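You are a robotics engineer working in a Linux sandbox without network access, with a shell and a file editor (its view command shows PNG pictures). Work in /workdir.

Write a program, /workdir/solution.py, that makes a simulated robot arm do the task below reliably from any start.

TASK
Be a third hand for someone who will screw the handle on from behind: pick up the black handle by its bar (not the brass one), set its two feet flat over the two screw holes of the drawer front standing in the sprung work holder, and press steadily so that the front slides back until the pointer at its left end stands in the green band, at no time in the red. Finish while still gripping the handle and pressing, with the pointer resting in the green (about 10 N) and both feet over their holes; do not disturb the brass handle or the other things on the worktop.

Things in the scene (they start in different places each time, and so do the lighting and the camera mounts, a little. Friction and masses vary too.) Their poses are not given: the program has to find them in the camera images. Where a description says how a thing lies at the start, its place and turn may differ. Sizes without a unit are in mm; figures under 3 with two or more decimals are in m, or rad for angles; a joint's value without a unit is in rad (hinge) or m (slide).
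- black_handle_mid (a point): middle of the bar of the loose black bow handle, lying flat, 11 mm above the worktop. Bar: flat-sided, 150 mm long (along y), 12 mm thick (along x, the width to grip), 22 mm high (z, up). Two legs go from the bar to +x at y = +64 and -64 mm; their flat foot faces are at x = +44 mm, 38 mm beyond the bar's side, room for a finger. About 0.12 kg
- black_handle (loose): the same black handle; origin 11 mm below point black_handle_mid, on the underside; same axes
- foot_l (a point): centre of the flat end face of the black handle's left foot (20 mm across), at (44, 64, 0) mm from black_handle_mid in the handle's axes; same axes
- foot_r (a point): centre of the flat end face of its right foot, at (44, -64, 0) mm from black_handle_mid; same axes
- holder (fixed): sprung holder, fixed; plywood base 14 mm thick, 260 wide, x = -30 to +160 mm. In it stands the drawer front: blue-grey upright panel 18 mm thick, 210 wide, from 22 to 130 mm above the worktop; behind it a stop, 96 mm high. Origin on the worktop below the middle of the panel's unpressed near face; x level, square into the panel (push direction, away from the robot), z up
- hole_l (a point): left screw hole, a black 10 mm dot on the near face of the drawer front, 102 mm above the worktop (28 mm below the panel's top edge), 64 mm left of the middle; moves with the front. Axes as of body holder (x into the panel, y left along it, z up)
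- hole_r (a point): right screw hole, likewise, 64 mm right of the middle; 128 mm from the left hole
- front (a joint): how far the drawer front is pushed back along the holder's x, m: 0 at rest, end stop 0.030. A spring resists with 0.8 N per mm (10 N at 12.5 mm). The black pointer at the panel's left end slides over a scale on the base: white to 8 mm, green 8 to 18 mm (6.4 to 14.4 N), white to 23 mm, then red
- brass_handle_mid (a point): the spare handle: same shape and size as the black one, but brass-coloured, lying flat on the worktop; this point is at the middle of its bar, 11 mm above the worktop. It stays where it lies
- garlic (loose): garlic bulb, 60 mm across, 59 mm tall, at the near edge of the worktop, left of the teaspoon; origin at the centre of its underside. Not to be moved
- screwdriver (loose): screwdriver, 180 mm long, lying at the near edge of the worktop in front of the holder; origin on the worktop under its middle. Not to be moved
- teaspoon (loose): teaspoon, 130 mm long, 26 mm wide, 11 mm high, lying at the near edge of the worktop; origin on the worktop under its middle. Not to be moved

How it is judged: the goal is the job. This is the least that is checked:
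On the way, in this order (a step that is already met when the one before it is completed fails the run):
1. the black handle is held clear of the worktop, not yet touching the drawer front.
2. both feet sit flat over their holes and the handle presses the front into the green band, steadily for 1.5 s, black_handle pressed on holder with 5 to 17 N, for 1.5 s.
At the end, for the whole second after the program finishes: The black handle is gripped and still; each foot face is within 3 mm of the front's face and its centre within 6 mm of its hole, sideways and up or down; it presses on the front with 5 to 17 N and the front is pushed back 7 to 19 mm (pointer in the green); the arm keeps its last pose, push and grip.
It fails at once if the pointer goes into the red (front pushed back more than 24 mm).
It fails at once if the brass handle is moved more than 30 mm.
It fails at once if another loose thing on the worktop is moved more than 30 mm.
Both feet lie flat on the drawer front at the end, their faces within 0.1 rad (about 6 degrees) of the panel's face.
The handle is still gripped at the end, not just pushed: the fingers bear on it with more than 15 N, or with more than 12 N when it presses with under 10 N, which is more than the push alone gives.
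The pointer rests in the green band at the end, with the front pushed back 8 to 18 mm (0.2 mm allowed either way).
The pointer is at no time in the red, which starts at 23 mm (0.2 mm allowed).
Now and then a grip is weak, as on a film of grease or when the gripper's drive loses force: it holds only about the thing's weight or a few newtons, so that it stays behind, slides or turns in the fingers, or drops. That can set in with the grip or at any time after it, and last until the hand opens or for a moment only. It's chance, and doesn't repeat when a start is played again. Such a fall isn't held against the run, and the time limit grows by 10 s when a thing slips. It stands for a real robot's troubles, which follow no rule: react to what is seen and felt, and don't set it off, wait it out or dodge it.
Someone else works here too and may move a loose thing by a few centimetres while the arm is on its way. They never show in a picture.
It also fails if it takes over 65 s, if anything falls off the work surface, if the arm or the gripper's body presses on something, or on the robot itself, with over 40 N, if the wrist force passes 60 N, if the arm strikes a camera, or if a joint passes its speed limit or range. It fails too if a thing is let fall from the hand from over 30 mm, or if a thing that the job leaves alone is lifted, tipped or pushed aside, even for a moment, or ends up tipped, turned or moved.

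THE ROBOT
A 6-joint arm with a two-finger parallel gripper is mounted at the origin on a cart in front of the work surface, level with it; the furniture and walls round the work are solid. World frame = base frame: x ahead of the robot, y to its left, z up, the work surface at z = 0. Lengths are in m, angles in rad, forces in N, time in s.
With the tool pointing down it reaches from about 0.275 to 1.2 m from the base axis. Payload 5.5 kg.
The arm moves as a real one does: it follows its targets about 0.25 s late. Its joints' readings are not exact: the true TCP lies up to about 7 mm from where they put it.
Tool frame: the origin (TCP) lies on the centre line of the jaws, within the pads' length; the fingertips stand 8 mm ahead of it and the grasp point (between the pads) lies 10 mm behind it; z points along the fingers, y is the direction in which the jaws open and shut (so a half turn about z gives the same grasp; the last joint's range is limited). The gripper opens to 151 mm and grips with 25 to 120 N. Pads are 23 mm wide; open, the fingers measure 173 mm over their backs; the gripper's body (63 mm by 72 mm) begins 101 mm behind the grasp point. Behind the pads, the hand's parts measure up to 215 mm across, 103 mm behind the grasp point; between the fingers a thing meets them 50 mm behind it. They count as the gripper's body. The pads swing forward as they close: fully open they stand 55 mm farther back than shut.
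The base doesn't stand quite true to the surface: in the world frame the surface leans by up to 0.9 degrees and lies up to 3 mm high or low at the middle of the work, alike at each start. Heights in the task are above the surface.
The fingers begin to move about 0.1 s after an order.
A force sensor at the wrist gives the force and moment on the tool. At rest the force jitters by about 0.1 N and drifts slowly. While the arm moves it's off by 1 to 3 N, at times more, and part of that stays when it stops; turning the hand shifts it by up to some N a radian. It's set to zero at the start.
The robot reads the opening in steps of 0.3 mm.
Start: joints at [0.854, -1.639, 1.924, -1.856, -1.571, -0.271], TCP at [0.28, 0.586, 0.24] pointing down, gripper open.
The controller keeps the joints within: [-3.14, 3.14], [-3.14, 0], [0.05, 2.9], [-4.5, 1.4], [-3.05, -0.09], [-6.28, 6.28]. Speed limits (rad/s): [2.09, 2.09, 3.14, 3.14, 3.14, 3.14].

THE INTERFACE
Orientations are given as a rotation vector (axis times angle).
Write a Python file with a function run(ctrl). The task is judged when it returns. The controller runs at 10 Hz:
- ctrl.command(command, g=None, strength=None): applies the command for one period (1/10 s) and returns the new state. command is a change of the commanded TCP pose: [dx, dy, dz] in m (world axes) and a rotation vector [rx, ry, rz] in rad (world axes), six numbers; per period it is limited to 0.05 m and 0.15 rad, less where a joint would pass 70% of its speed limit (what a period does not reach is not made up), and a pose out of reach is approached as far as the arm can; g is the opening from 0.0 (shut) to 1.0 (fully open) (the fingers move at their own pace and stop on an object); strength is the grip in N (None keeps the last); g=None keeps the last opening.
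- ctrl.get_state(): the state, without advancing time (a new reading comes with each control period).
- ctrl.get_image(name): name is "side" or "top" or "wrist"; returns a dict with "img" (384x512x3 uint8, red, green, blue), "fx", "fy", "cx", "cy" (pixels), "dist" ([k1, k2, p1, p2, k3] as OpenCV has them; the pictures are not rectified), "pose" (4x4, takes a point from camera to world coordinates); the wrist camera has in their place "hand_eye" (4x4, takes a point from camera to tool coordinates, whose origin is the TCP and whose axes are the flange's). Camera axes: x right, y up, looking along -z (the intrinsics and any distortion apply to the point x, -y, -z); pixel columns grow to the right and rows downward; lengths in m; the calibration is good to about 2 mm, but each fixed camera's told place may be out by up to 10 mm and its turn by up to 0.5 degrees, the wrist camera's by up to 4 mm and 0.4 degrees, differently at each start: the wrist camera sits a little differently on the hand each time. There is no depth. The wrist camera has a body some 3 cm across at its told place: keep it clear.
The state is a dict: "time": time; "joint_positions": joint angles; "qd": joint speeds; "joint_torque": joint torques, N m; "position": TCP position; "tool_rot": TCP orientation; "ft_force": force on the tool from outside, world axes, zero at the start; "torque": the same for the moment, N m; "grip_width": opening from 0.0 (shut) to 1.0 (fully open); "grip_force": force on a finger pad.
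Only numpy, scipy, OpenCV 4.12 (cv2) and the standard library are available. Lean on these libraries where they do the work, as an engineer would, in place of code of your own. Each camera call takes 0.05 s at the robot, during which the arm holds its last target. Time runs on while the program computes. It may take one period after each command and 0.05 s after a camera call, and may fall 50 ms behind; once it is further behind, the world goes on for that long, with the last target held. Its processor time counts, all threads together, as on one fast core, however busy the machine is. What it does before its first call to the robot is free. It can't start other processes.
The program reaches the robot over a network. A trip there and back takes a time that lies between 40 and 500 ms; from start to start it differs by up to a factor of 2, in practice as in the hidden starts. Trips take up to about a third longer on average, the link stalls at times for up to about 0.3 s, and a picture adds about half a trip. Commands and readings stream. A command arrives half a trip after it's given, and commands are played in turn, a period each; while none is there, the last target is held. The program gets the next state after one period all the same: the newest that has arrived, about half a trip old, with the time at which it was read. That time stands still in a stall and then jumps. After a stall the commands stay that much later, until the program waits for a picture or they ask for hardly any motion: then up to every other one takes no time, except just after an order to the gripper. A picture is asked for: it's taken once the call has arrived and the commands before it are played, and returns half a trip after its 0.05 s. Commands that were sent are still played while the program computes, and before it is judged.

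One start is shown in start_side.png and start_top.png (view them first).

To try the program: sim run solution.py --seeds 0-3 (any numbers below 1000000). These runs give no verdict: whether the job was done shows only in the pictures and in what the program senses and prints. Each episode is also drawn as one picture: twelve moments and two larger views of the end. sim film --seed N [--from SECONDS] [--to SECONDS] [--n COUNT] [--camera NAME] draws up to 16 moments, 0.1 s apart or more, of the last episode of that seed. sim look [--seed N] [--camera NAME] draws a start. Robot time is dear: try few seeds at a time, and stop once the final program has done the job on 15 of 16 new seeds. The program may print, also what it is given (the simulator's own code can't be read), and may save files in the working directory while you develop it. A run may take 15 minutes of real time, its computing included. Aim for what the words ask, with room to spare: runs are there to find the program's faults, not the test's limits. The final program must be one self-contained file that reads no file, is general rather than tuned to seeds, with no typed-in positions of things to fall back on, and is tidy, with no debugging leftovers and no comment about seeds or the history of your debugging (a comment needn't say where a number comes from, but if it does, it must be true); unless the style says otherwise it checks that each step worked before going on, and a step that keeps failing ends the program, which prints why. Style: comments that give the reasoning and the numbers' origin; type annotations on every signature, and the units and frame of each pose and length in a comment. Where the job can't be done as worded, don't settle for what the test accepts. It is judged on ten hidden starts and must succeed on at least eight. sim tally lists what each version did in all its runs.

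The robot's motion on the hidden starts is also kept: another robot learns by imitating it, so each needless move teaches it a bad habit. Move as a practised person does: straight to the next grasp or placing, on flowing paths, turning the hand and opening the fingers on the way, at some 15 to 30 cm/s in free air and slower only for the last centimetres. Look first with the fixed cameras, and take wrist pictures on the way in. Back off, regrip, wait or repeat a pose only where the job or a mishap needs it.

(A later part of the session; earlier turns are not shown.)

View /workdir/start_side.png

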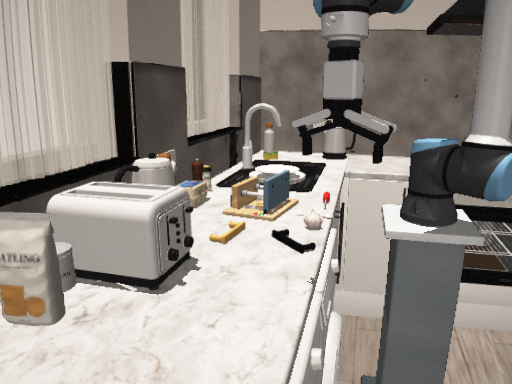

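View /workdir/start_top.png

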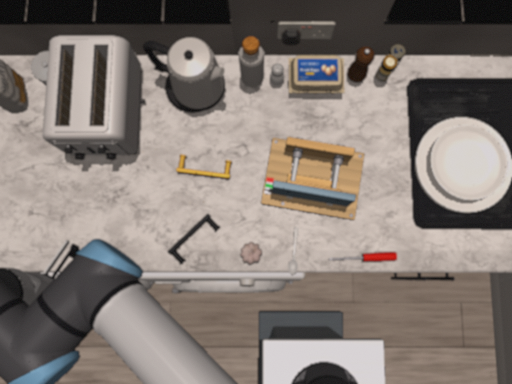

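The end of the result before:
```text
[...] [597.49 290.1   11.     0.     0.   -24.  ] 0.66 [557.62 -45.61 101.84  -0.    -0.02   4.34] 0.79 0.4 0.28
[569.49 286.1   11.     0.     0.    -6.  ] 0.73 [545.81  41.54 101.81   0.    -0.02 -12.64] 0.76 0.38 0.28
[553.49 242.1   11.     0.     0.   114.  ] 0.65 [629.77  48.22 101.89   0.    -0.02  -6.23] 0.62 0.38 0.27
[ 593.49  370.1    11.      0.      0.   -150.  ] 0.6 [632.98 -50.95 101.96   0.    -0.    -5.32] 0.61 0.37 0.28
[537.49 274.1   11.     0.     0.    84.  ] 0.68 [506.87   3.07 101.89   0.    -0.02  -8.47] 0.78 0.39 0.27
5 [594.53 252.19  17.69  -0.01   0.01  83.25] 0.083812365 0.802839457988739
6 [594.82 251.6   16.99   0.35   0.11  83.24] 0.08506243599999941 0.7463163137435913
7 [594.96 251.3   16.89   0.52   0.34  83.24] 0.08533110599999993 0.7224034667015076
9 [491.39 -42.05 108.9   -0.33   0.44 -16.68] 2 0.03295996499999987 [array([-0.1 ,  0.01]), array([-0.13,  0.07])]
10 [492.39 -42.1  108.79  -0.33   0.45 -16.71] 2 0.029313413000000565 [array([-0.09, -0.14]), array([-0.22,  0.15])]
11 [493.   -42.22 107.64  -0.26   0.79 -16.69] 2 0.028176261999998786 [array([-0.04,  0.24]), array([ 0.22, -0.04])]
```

```bash
cd /workdir; mkdir -p dev/logs; cat > dev/harness.txt <<'E'

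_run = run
def run(ctrl):
    import pickle, os
    log=[]
    class C:
        def get_state(s): return ctrl.get_state()
        def command(s,c,g=None,strength=None):
            st=ctrl.command(c,g=g,strength=strength); log.append(('cmd',np.array(c),g,st)); return st
        def get_image(s,n):
            a=ctrl.get_state(); im=ctrl.get_image(n); log.append(('img',n,im,a,ctrl.get_state())); return im
    def show(T): return None if T is None else np.round(np.r_[T[:3,3]*1000,Rotation.from_matrix(T[:3,:3]).as_euler('xyz',degrees=True)],1).tolist()
    G=globals()
    def wrap(n):
        f=G[n]
        def w(*a):
            r=f(*a); log.append(('call',n,getattr(a[0],'tool',None),a[1:],r))
            print('   ',round(ctrl.get_state()['time'],1),n,*((show(r[0]),round(r[1],2)) if isinstance(r,tuple) else (show(r),))) if n!='spot_handle' or a[0].view.tool is None else None
            return r
        G[n]=w
    if not G.get('_w'):
        G['_w']=1
        for n in ('spot_handle','spot_front','find_lying_handle','find_held_handle','find_front'): wrap(n)
    tag='%06d'%(int(abs(hash(ctrl.get_state()['qd'].tobytes())))%10**6)
    print('log',tag)
    try: _run(C())
    finally: pickle.dump(log,open(f'/workdir/dev/logs/{tag}.pkl','wb'))
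E
cat > dev/go.sh <<'E'
cd /workdir; cat solution.py dev/harness.txt $2 > dev/rec.py; sim run dev/rec.py --seeds $1
E
bash dev/go.sh 0-2
```

```text
seed 0: ran (22.7 s, 1.56 s of it while the program computed)
  peaks (forces smoothed over 0.04 s; joint_speed as a share of its limit): {'wrist_N': 37.07, 'joint_speed': 0.2}
  printed:
    log 417511
        0.6 spot_handle [601.5, 250.1, 11.0, 0.0, 0.0, 84.0] 0.71
        0.9 spot_front [494.7, -39.1, 101.9, -0.0, -0.0, -16.9] 0.8
        3.8 find_lying_handle [594.8, 251.6, 16.1, 0.3, 0.5, 83.2]
      5.4 s  the fingers closed to 7 mm, not on the bar
        7.0 find_lying_handle [594.7, 251.3, 17.3, 0.5, 0.5, 83.2]
        7.7 find_lying_handle [595.0, 251.3, 17.3, 0.4, 0.5, 83.2]
      9.3 s  the fingers closed to 7 mm, not on the bar
        11.0 find_lying_handle [594.9, 251.2, 17.2, 0.5, 0.6, 83.2]
        11.7 find_lying_handle [595.1, 251.3, 17.4, 0.4, 0.5, 83.2]
     13.3 s  the fingers closed to 7 mm, not on the bar
        15.0 find_lying_handle [595.1, 251.1, 17.3, 0.5, 0.6, 83.2]
        15.7 find_lying_handle [595.3, 251.2, 17.4, 0.4, 0.5, 83.2]
     17.3 s  the fingers closed to 7 mm, not on the bar
        19.0 find_lying_handle [595.2, 251.0, 17.3, 0.5, 0.6, 83.2]
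        19.7 find_lying_handle [595.5, 251.1, 17.4, 0.4, 0.5, 83.2]
     21.3 s  the fingers closed to 7 mm, not on the bar
     21.3 s  stopped: out of tries or time; last of all the fingers closed to 7 mm, not on the bar
seed 1: ran (21.57 s, 1.49 s of it while the program computed)
  peaks (forces smoothed over 0.04 s; joint_speed as a share of its limit): {'wrist_N': 26.74, 'joint_speed': 0.26}
  printed:
    log 343836
        0.6 spot_handle [599.3, 372.0, 11.0, 0.0, 0.0, -168.0] 0.74
        0.8 spot_front [512.7, 97.8, 101.9, 0.0, -0.0, 15.4] 0.79
        3.3 find_lying_handle [609.7, 355.6, 15.1, 0.2, 0.3, -168.4]
      4.9 s  the fingers closed to 7 mm, not on the bar
        6.5 find_lying_handle [606.4, 355.2, 16.6, 0.1, 0.8, -168.4]
        7.2 find_lying_handle [606.5, 355.3, 17.0, 0.0, 0.7, -168.4]
      8.8 s  the fingers closed to 7 mm, not on the bar
        10.4 find_lying_handle [603.5, 354.6, 16.5, -0.1, 0.7, -168.5]
        11.0 find_lying_handle [603.6, 354.7, 16.8, 0.1, 0.8, -168.5]
     12.6 s  the fingers closed to 7 mm, not on the bar
        14.2 find_lying_handle [600.6, 354.1, 16.6, -0.1, 0.7, -168.6]
        14.8 find_lying_handle [600.7, 354.2, 16.6, 0.1, 0.7, -168.6]
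     16.4 s  the fingers closed to 7 mm, not on the bar
        17.9 find_lying_handle [597.7, 353.5, 16.6, -0.1, 0.7, -168.6]
        18.6 find_lying_handle [597.8, 353.6, 16.8, 0.0, 0.7, -168.6]
     20.2 s  the fingers closed to 7 mm, not on the bar
     20.2 s  stopped: out of tries or time; last of all the fingers closed to 7 mm, not on the bar
seed 2: ran (22.42 s, 1.52 s of it while the program computed)
  peaks (forces smoothed over 0.04 s; joint_speed as a share of its limit): {'wrist_N': 32.34, 'joint_speed': 0.19}; upsets: ['black_handle was moved 19 mm at 2.9 s']
  printed:
    log 275975
        0.6 spot_handle [634.6, 259.0, 11.0, 0.0, 0.0, -96.0] 0.73
        0.9 spot_front [524.8, -3.5, 101.9, -0.0, -0.0, -14.1] 0.8
        3.8 find_lying_handle [641.9, 247.3, 13.5, -0.2, 0.2, -96.0]
      5.4 s  the fingers closed to 8 mm, not on the bar
        7.1 find_lying_handle [641.4, 246.0, 14.3, -0.6, 0.4, -96.1]
        7.7 find_lying_handle [641.7, 246.0, 14.7, -0.5, 0.7, -96.2]
      9.4 s  the fingers closed to 8 mm, not on the bar
        11.0 find_lying_handle [641.5, 244.7, 14.3, -0.6, 0.6, -96.3]
        11.6 find_lying_handle [641.8, 244.7, 14.7, -0.4, 1.0, -96.4]
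     13.3 s  the fingers closed to 8 mm, not on the bar
        14.9 find_lying_handle [641.5, 243.4, 14.4, -0.5, 0.8, -96.5]
        15.5 find_lying_handle [641.8, 243.4, 14.8, -0.5, 0.9, -96.6]
     17.2 s  the fingers closed to 8 mm, not on the bar
        18.8 find_lying_handle [641.5, 242.1, 14.4, -0.6, 0.7, -96.7]
        19.4 find_lying_handle [641.8, 242.1, 14.7, -0.5, 1.0, -96.8]
     21.1 s  the fingers closed to 8 mm, not on the bar
     21.1 s  stopped: out of tries or time; last of all the fingers closed to 8 mm, not on the bar
seed 0 drawn, picture: /workdir/pics/film_4_0.png
seed 1 drawn, picture: /workdir/pics/film_4_1.png
seed 2 drawn, picture: /workdir/pics/film_4_2.png
3 run
```

```bash
cd /workdir/dev; cat > dump.py <<'E'
import sys,pickle,numpy as np,cv2
np.set_printoptions(precision=1,suppress=True,linewidth=200)
L=pickle.load(open(f'logs/{sys.argv[1]}.pkl','rb')); a,b=map(float,sys.argv[2:4]); ims=[]
for e in L:
    if e[0]=='cmd' and a<=e[3]['time']<=b:
        s=e[3]; print('%.2f'%s['time'],e[1][:3]*1000,None if e[2] is None else round(e[2]*151),s['position']*1000,s['ft_force'],(s['torque']*10),'w %.1f f %.1f'%(s['grip_width']*151,s['grip_force']))
    if e[0]=='img' and a<=e[4]['time']<=b:
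        s=e[4]; print('%.2f'%s['time'],'IMG',s['position']*1000,s['ft_force'],'w %.1f f %.1f'%(s['grip_width']*151,s['grip_force'])); ims.append(e[2]['img'][:,:,::-1])
while len(ims)%3: ims.append(ims[0]*0)
if ims: cv2.imwrite('../m.png',np.vstack([np.hstack(ims[i:i+3]) for i in range(0,len(ims),3)]))
E
python3 dump.py 343836 2.5 6.6;  python3 dump.py 417511 3 7
```

View /workdir/m.png

```text
2.54 [ 13.9  -9.3 -19.6] 34 [528.9 420.9 175.6] [-0.1  1.   0.8] [-0.2 -0.3  0. ] w 34.1 f 0.0
2.64 [  7.4  -5.  -20.3] 34 [548.6 407.8 165.8] [1.5 0.5 1.6] [-0.5 -0.7 -0. ] w 34.1 f 0.0
2.74 [  2.7  -1.8 -15.9] 34 [566.  396.  152.2] [ 0.2 -0.7  3. ] [-0.9 -1.5 -0. ] w 34.1 f 0.0
2.84 [  0.7  -0.4 -10.2] 34 [579.7 386.6 135.6] [ 1.7 -0.6  0.3] [-1.  -1.6 -0.1] w 34.1 f 0.0
2.94 [ 0.1 -0.  -4.5] 34 [588.8 380.1 118.5] [ 0.  -0.5  0.4] [-0.9 -1.3  0. ] w 34.1 f 0.0
3.04 [0. 0. 0.] 34 [594.  376.1 103.8] [ 0.6 -0.7 -1.1] [-0.7 -0.8 -0. ] w 34.1 f 0.0
3.24 IMG [598.  372.9  86.3] [ 0.5  0.8 -1.3] w 34.1 f 0.0
3.43 [ 1.2 -1.9 -2.5] 34 [599.  372.2  81.5] [0.2 0.5 0.2] [-0.1 -0.1 -0. ] w 34.1 f 0.0
3.53 [ 2.9 -4.6 -6.4] 34 [599.2 372.   80.6] [-0.3  0.9  0.1] [ 0.1 -0.1 -0.1] w 34.1 f 0.0
3.63 [  4.   -6.4 -10.6] 34 [599.8 371.3  79.4] [ 0.5  0.9 -0.2] [0.4 0.2 0. ] w 34.1 f 0.0
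3.73 [  2.2  -3.4 -13. ] 34 [601.3 369.2  76.3] [0.3 1.3 0. ] [ 0.4  0.4 -0. ] w 34.1 f 0.0
3.83 [  0.1  -0.  -13.2] 34 [603.7 365.5  70.4] [-0.   0.8 -0. ] [0. 0. 0.] w 34.1 f 0.0
3.93 [ 0.  -0.  -8.7] 34 [606.3 361.6  61.5] [-0.7  0.4 -1.3] [-0.4 -0.3 -0.1] w 34.1 f 0.0
4.03 [ 0. -0. -4.] 34 [608.  358.8  50.6] [ 0.   1.5 -0.7] [-0.4 -0.2 -0. ] w 34.1 f 0.0
4.13 [ 0.  -0.  -2.6] 34 [608.8 357.2  40.1] [ 0.6  0.5 -0.3] [-0.2 -0.1 -0.1] w 34.1 f 0.0
4.23 [0. 0. 0.] 34 [609.2 356.3  31.7] [ 0.6 -0.1 -1. ] [-0.1  0.1 -0.1] w 34.1 f 0.0
4.33 [0. 0. 0.] 34 [609.4 356.   25.9] [-0.1  0.2  0.1] [-0.1  0.1  0. ] w 34.1 f 0.0
4.43 [0. 0. 0.] 0 [609.5 355.8  22.5] [ 0.   0.2 -0.2] [-0.1  0.  -0.1] w 34.1 f 0.0
4.53 [0. 0. 0.] 0 [609.6 355.7  20.7] [ 0.3  0.3 -0.3] [-0.1  0.1  0.1] w 34.1 f 0.0
4.63 [0. 0. 0.] 0 [609.6 355.7  19.8] [ 0.5  0.3 -0.2] [-0.1  0.2 -0.1] w 19.6 f 0.0
4.73 [0. 0. 0.] 0 [610.1 355.7  20.1] [-8.4 -2.4 19.9] [-11.8  33.7  -0.3] w 7.3 f 61.7
4.93 IMG [610.1 355.8  19.9] [-3.9 -0.6 11.3] w 7.3 f 63.1
5.03 [0. 0. 0.] 34 [609.9 355.7  19.4] [0.4 0.4 2.1] [ 0.4 -1.  -0.1] w 10.9 f 16.7
5.13 [0. 0. 0.] 34 [609.9 355.7  19.3] [0.7 0.6 2. ] [ 0.7 -1.5 -0.1] w 10.9 f 15.3
5.23 [0. 0. 0.] 34 [609.7 355.6  19.1] [0.1 0.7 0.2] [-0.   0.2 -0. ] w 25.4 f 0.0
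5.33 [-0.   0.   2.9] 34 [609.7 355.6  19.1] [0.1 0.6 0.1] [ 0.1  0.1 -0.1] w 34.1 f 0.0
5.43 [-0.   0.   7.5] 34 [609.6 355.6  19.1] [ 0.2  0.4 -0.1] [-0.   0.2 -0. ] w 34.1 f 0.0
5.53 [-0.1  0.  12.2] 34 [609.6 355.6  20.2] [ 0.5  0.5 -0. ] [-0.   0.1 -0.1] w 34.1 f 0.0
5.63 [-0.1  0.  15.7] 34 [609.5 355.6  23.5] [ 0.3  1.  -0.6] [-0.   0.1 -0. ] w 34.1 f 0.0
5.73 [-0.1  0.  12.2] 34 [609.5 355.6  30.3] [-0.2  1.3 -0.7] [-0.   0.1 -0. ] w 34.1 f 0.0
5.83 [-0.   0.   7.5] 34 [609.6 355.7  40.6] [ 0.5  0.4 -0.3] [-0.   0.1 -0.1] w 34.1 f 0.0
5.93 [-0.   0.   2.9] 34 [609.7 355.8  52.4] [ 0.2  0.7 -0.1] [-0.  0.  0.] w 34.1 f 0.0
6.03 [0. 0. 0.] 34 [609.8 355.8  63. ] [ 0.4 -0.4  1.4] [ 0.   0.1 -0. ] w 34.1 f 0.0
6.13 [0. 0. 0.] 34 [609.8 355.8  70.8] [0.6 0.9 0.2] [-0.  0.  0.] w 34.1 f 0.0
6.23 [0. 0. 0.] 34 [609.7 355.8  75.5] [-0.3  1.1  0.4] [-0.1  0.1 -0. ] w 34.1 f 0.0
6.43 IMG [609.5 355.8  79. ] [0.1 0.9 0.1] w 34.1 f 0.0
3.04 [  7.   -7.3 -19.5] 34 [550.7 305.4 166.8] [ 0.2 -0.3  2.1] [-0.3 -0.5 -0.1] w 34.1 f 0.0
3.13 [  2.6  -2.8 -15.6] 34 [565.1 290.4 156.5] [ 0.4 -0.7  0.6] [-1.  -0.8  0. ] w 34.1 f 0.0
3.24 [  0.7  -0.7 -10.1] 34 [579.6 275.  140.7] [ 1.7 -1.6  0.9] [-1.4 -1.3  0. ] w 34.1 f 0.0
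3.34 [ 0.1 -0.1 -4.4] 34 [589.3 264.5 124.3] [ 1.1 -2.2 -0.8] [-1.5 -1.3 -0. ] w 34.1 f 0.0
3.44 [0. 0. 0.] 34 [595.2 257.8 108.8] [ 0.4 -0.9  0.4] [-1.2 -1.  -0. ] w 34.1 f 0.0
3.71 IMG [600.5 251.2  85.2] [ 0.3 -0.9 -0.6] w 34.1 f 0.0
3.90 [-1.1  0.3 -3.5] 34 [601.2 250.4  81.2] [ 0.3 -0.7 -0.5] [-0.3 -0.1  0.1] w 34.1 f 0.0
4.00 [-2.6  0.7 -9.2] 34 [601.4 250.2  80.6] [-0.2 -0.1 -0.1] [-0.2 -0.1  0. ] w 34.1 f 0.0
4.10 [ -2.6   0.7 -14.2] 34 [601.3 250.3  79.7] [ 0.3 -0.4  0.4] [-0.3 -0.3  0.1] w 34.1 f 0.0
4.20 [ -0.2  -0.1 -14.8] 34 [600.6 250.5  76.8] [ 0.8 -0.7  1.1] [-0.3 -0.4 -0.1] w 34.1 f 0.0
4.30 [ -0.1  -0.1 -10.5] 34 [599.2 250.9  70.4] [ 0.7 -0.7  0.8] [-0.2 -0.4 -0. ] w 34.1 f 0.0
4.39 [-0.  -0.  -4.8] 34 [597.7 251.3  61.2] [-0.7  0.5  0.1] [ 0.1 -0.1  0. ] w 34.1 f 0.0
4.50 [-0.  -0.  -2.9] 34 [596.4 251.6  48.6] [ 0.4 -0.3 -0.7] [ 0.  -0.3 -0. ] w 34.1 f 0.0
4.60 [0. 0. 0.] 34 [595.6 251.6  38.1] [ 0.7  0.1 -0.6] [ 0.1 -0.2 -0.1] w 34.1 f 0.0
4.69 [0. 0. 0.] 34 [595.2 251.6  30.9] [-0.2 -1.1 -0.2] [ 0.1 -0.4 -0. ] w 34.1 f 0.0
4.80 [0. 0. 0.] 0 [594.9 251.6  25.3] [-0.1 -0.6 -1. ] [-0.  -0.3 -0. ] w 34.1 f 0.0
4.90 [0. 0. 0.] 0 [594.8 251.6  22.6] [ 0.4 -0.5 -0.3] [-0.  -0.3 -0.1] w 34.1 f 0.0
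5.00 [0. 0. 0.] 0 [594.8 251.6  21.3] [ 0.3 -0.4 -0.5] [ 0.  -0.3 -0. ] w 26.3 f 0.0
5.10 [0. 0. 0.] 0 [594.8 251.7  20.7] [-6.1  4.7 24.5] [12.8 23.4 -0. ] w 10.6 f 21.2
5.37 IMG [595.  251.8  21.1] [-16.4  -2.5  31.8] w 7.3 f 61.3
5.46 [0. 0. 0.] 34 [595.  251.8  21.1] [-16.9  -2.7  32.3] [-9.8 67.7 -0.3] w 7.3 f 61.4
5.57 [0. 0. 0.] 34 [595.  251.8  21.2] [-17.1  -2.7  32.6] [-10.   68.6  -0.2] w 7.3 f 61.4
5.67 [0. 0. 0.] 34 [595.  251.7  20.6] [ 0.5 -0.6 -0.1] [-0.3 -0.4 -0. ] w 15.1 f 0.0
5.77 [0.  0.  2.8] 34 [594.8 251.6  20.2] [ 0.4 -0.7 -0.2] [-0.1 -0.3 -0.1] w 31.0 f 0.0
5.87 [0.1 0.1 7.4] 34 [594.8 251.6  20.1] [ 0.3 -0.5 -0.2] [ 0.  -0.4 -0.1] w 34.1 f 0.0
5.97 [ 0.1  0.1 12. ] 34 [594.7 251.6  20.6] [ 0.6 -0.7 -0.1] [-0.  -0.3 -0.1] w 34.1 f 0.0
6.07 [ 0.1  0.1 15.4] 34 [594.7 251.6  22.8] [ 0.3  0.2 -0.6] [ 0.1 -0.5  0. ] w 34.1 f 0.0
6.17 [ 0.1  0.1 12. ] 34 [594.7 251.6  28. ] [-0.1 -0.5 -0.4] [ 0.  -0.4 -0.1] w 34.1 f 0.0
6.27 [0.1 0.1 7.4] 34 [594.8 251.7  36.8] [-0.9 -0.9 -0.9] [-0.  -0.3 -0. ] w 34.1 f 0.0
6.36 [0.  0.  2.8] 34 [595.1 251.8  47.1] [ 0.2 -0.6 -0.3] [ 0.1 -0.5 -0. ] w 34.1 f 0.0
6.47 [0. 0. 0.] 34 [595.4 252.   59.2] [-0.6 -0.8  0.1] [ 0.  -0.3  0. ] w 34.1 f 0.0
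6.57 [0. 0. 0.] 34 [595.5 252.1  68.2] [-0.7 -1.1 -0. ] [ 0.1 -0.3 -0.1] w 34.1 f 0.0
6.67 [0. 0. 0.] 34 [595.5 252.1  74. ] [ 1.  -0.2  0.2] [ 0.1 -0.4 -0. ] w 34.1 f 0.0
6.93 IMG [595.3 252.1  79.2] [0.1 0.1 0. ] w 34.1 f 0.0
```

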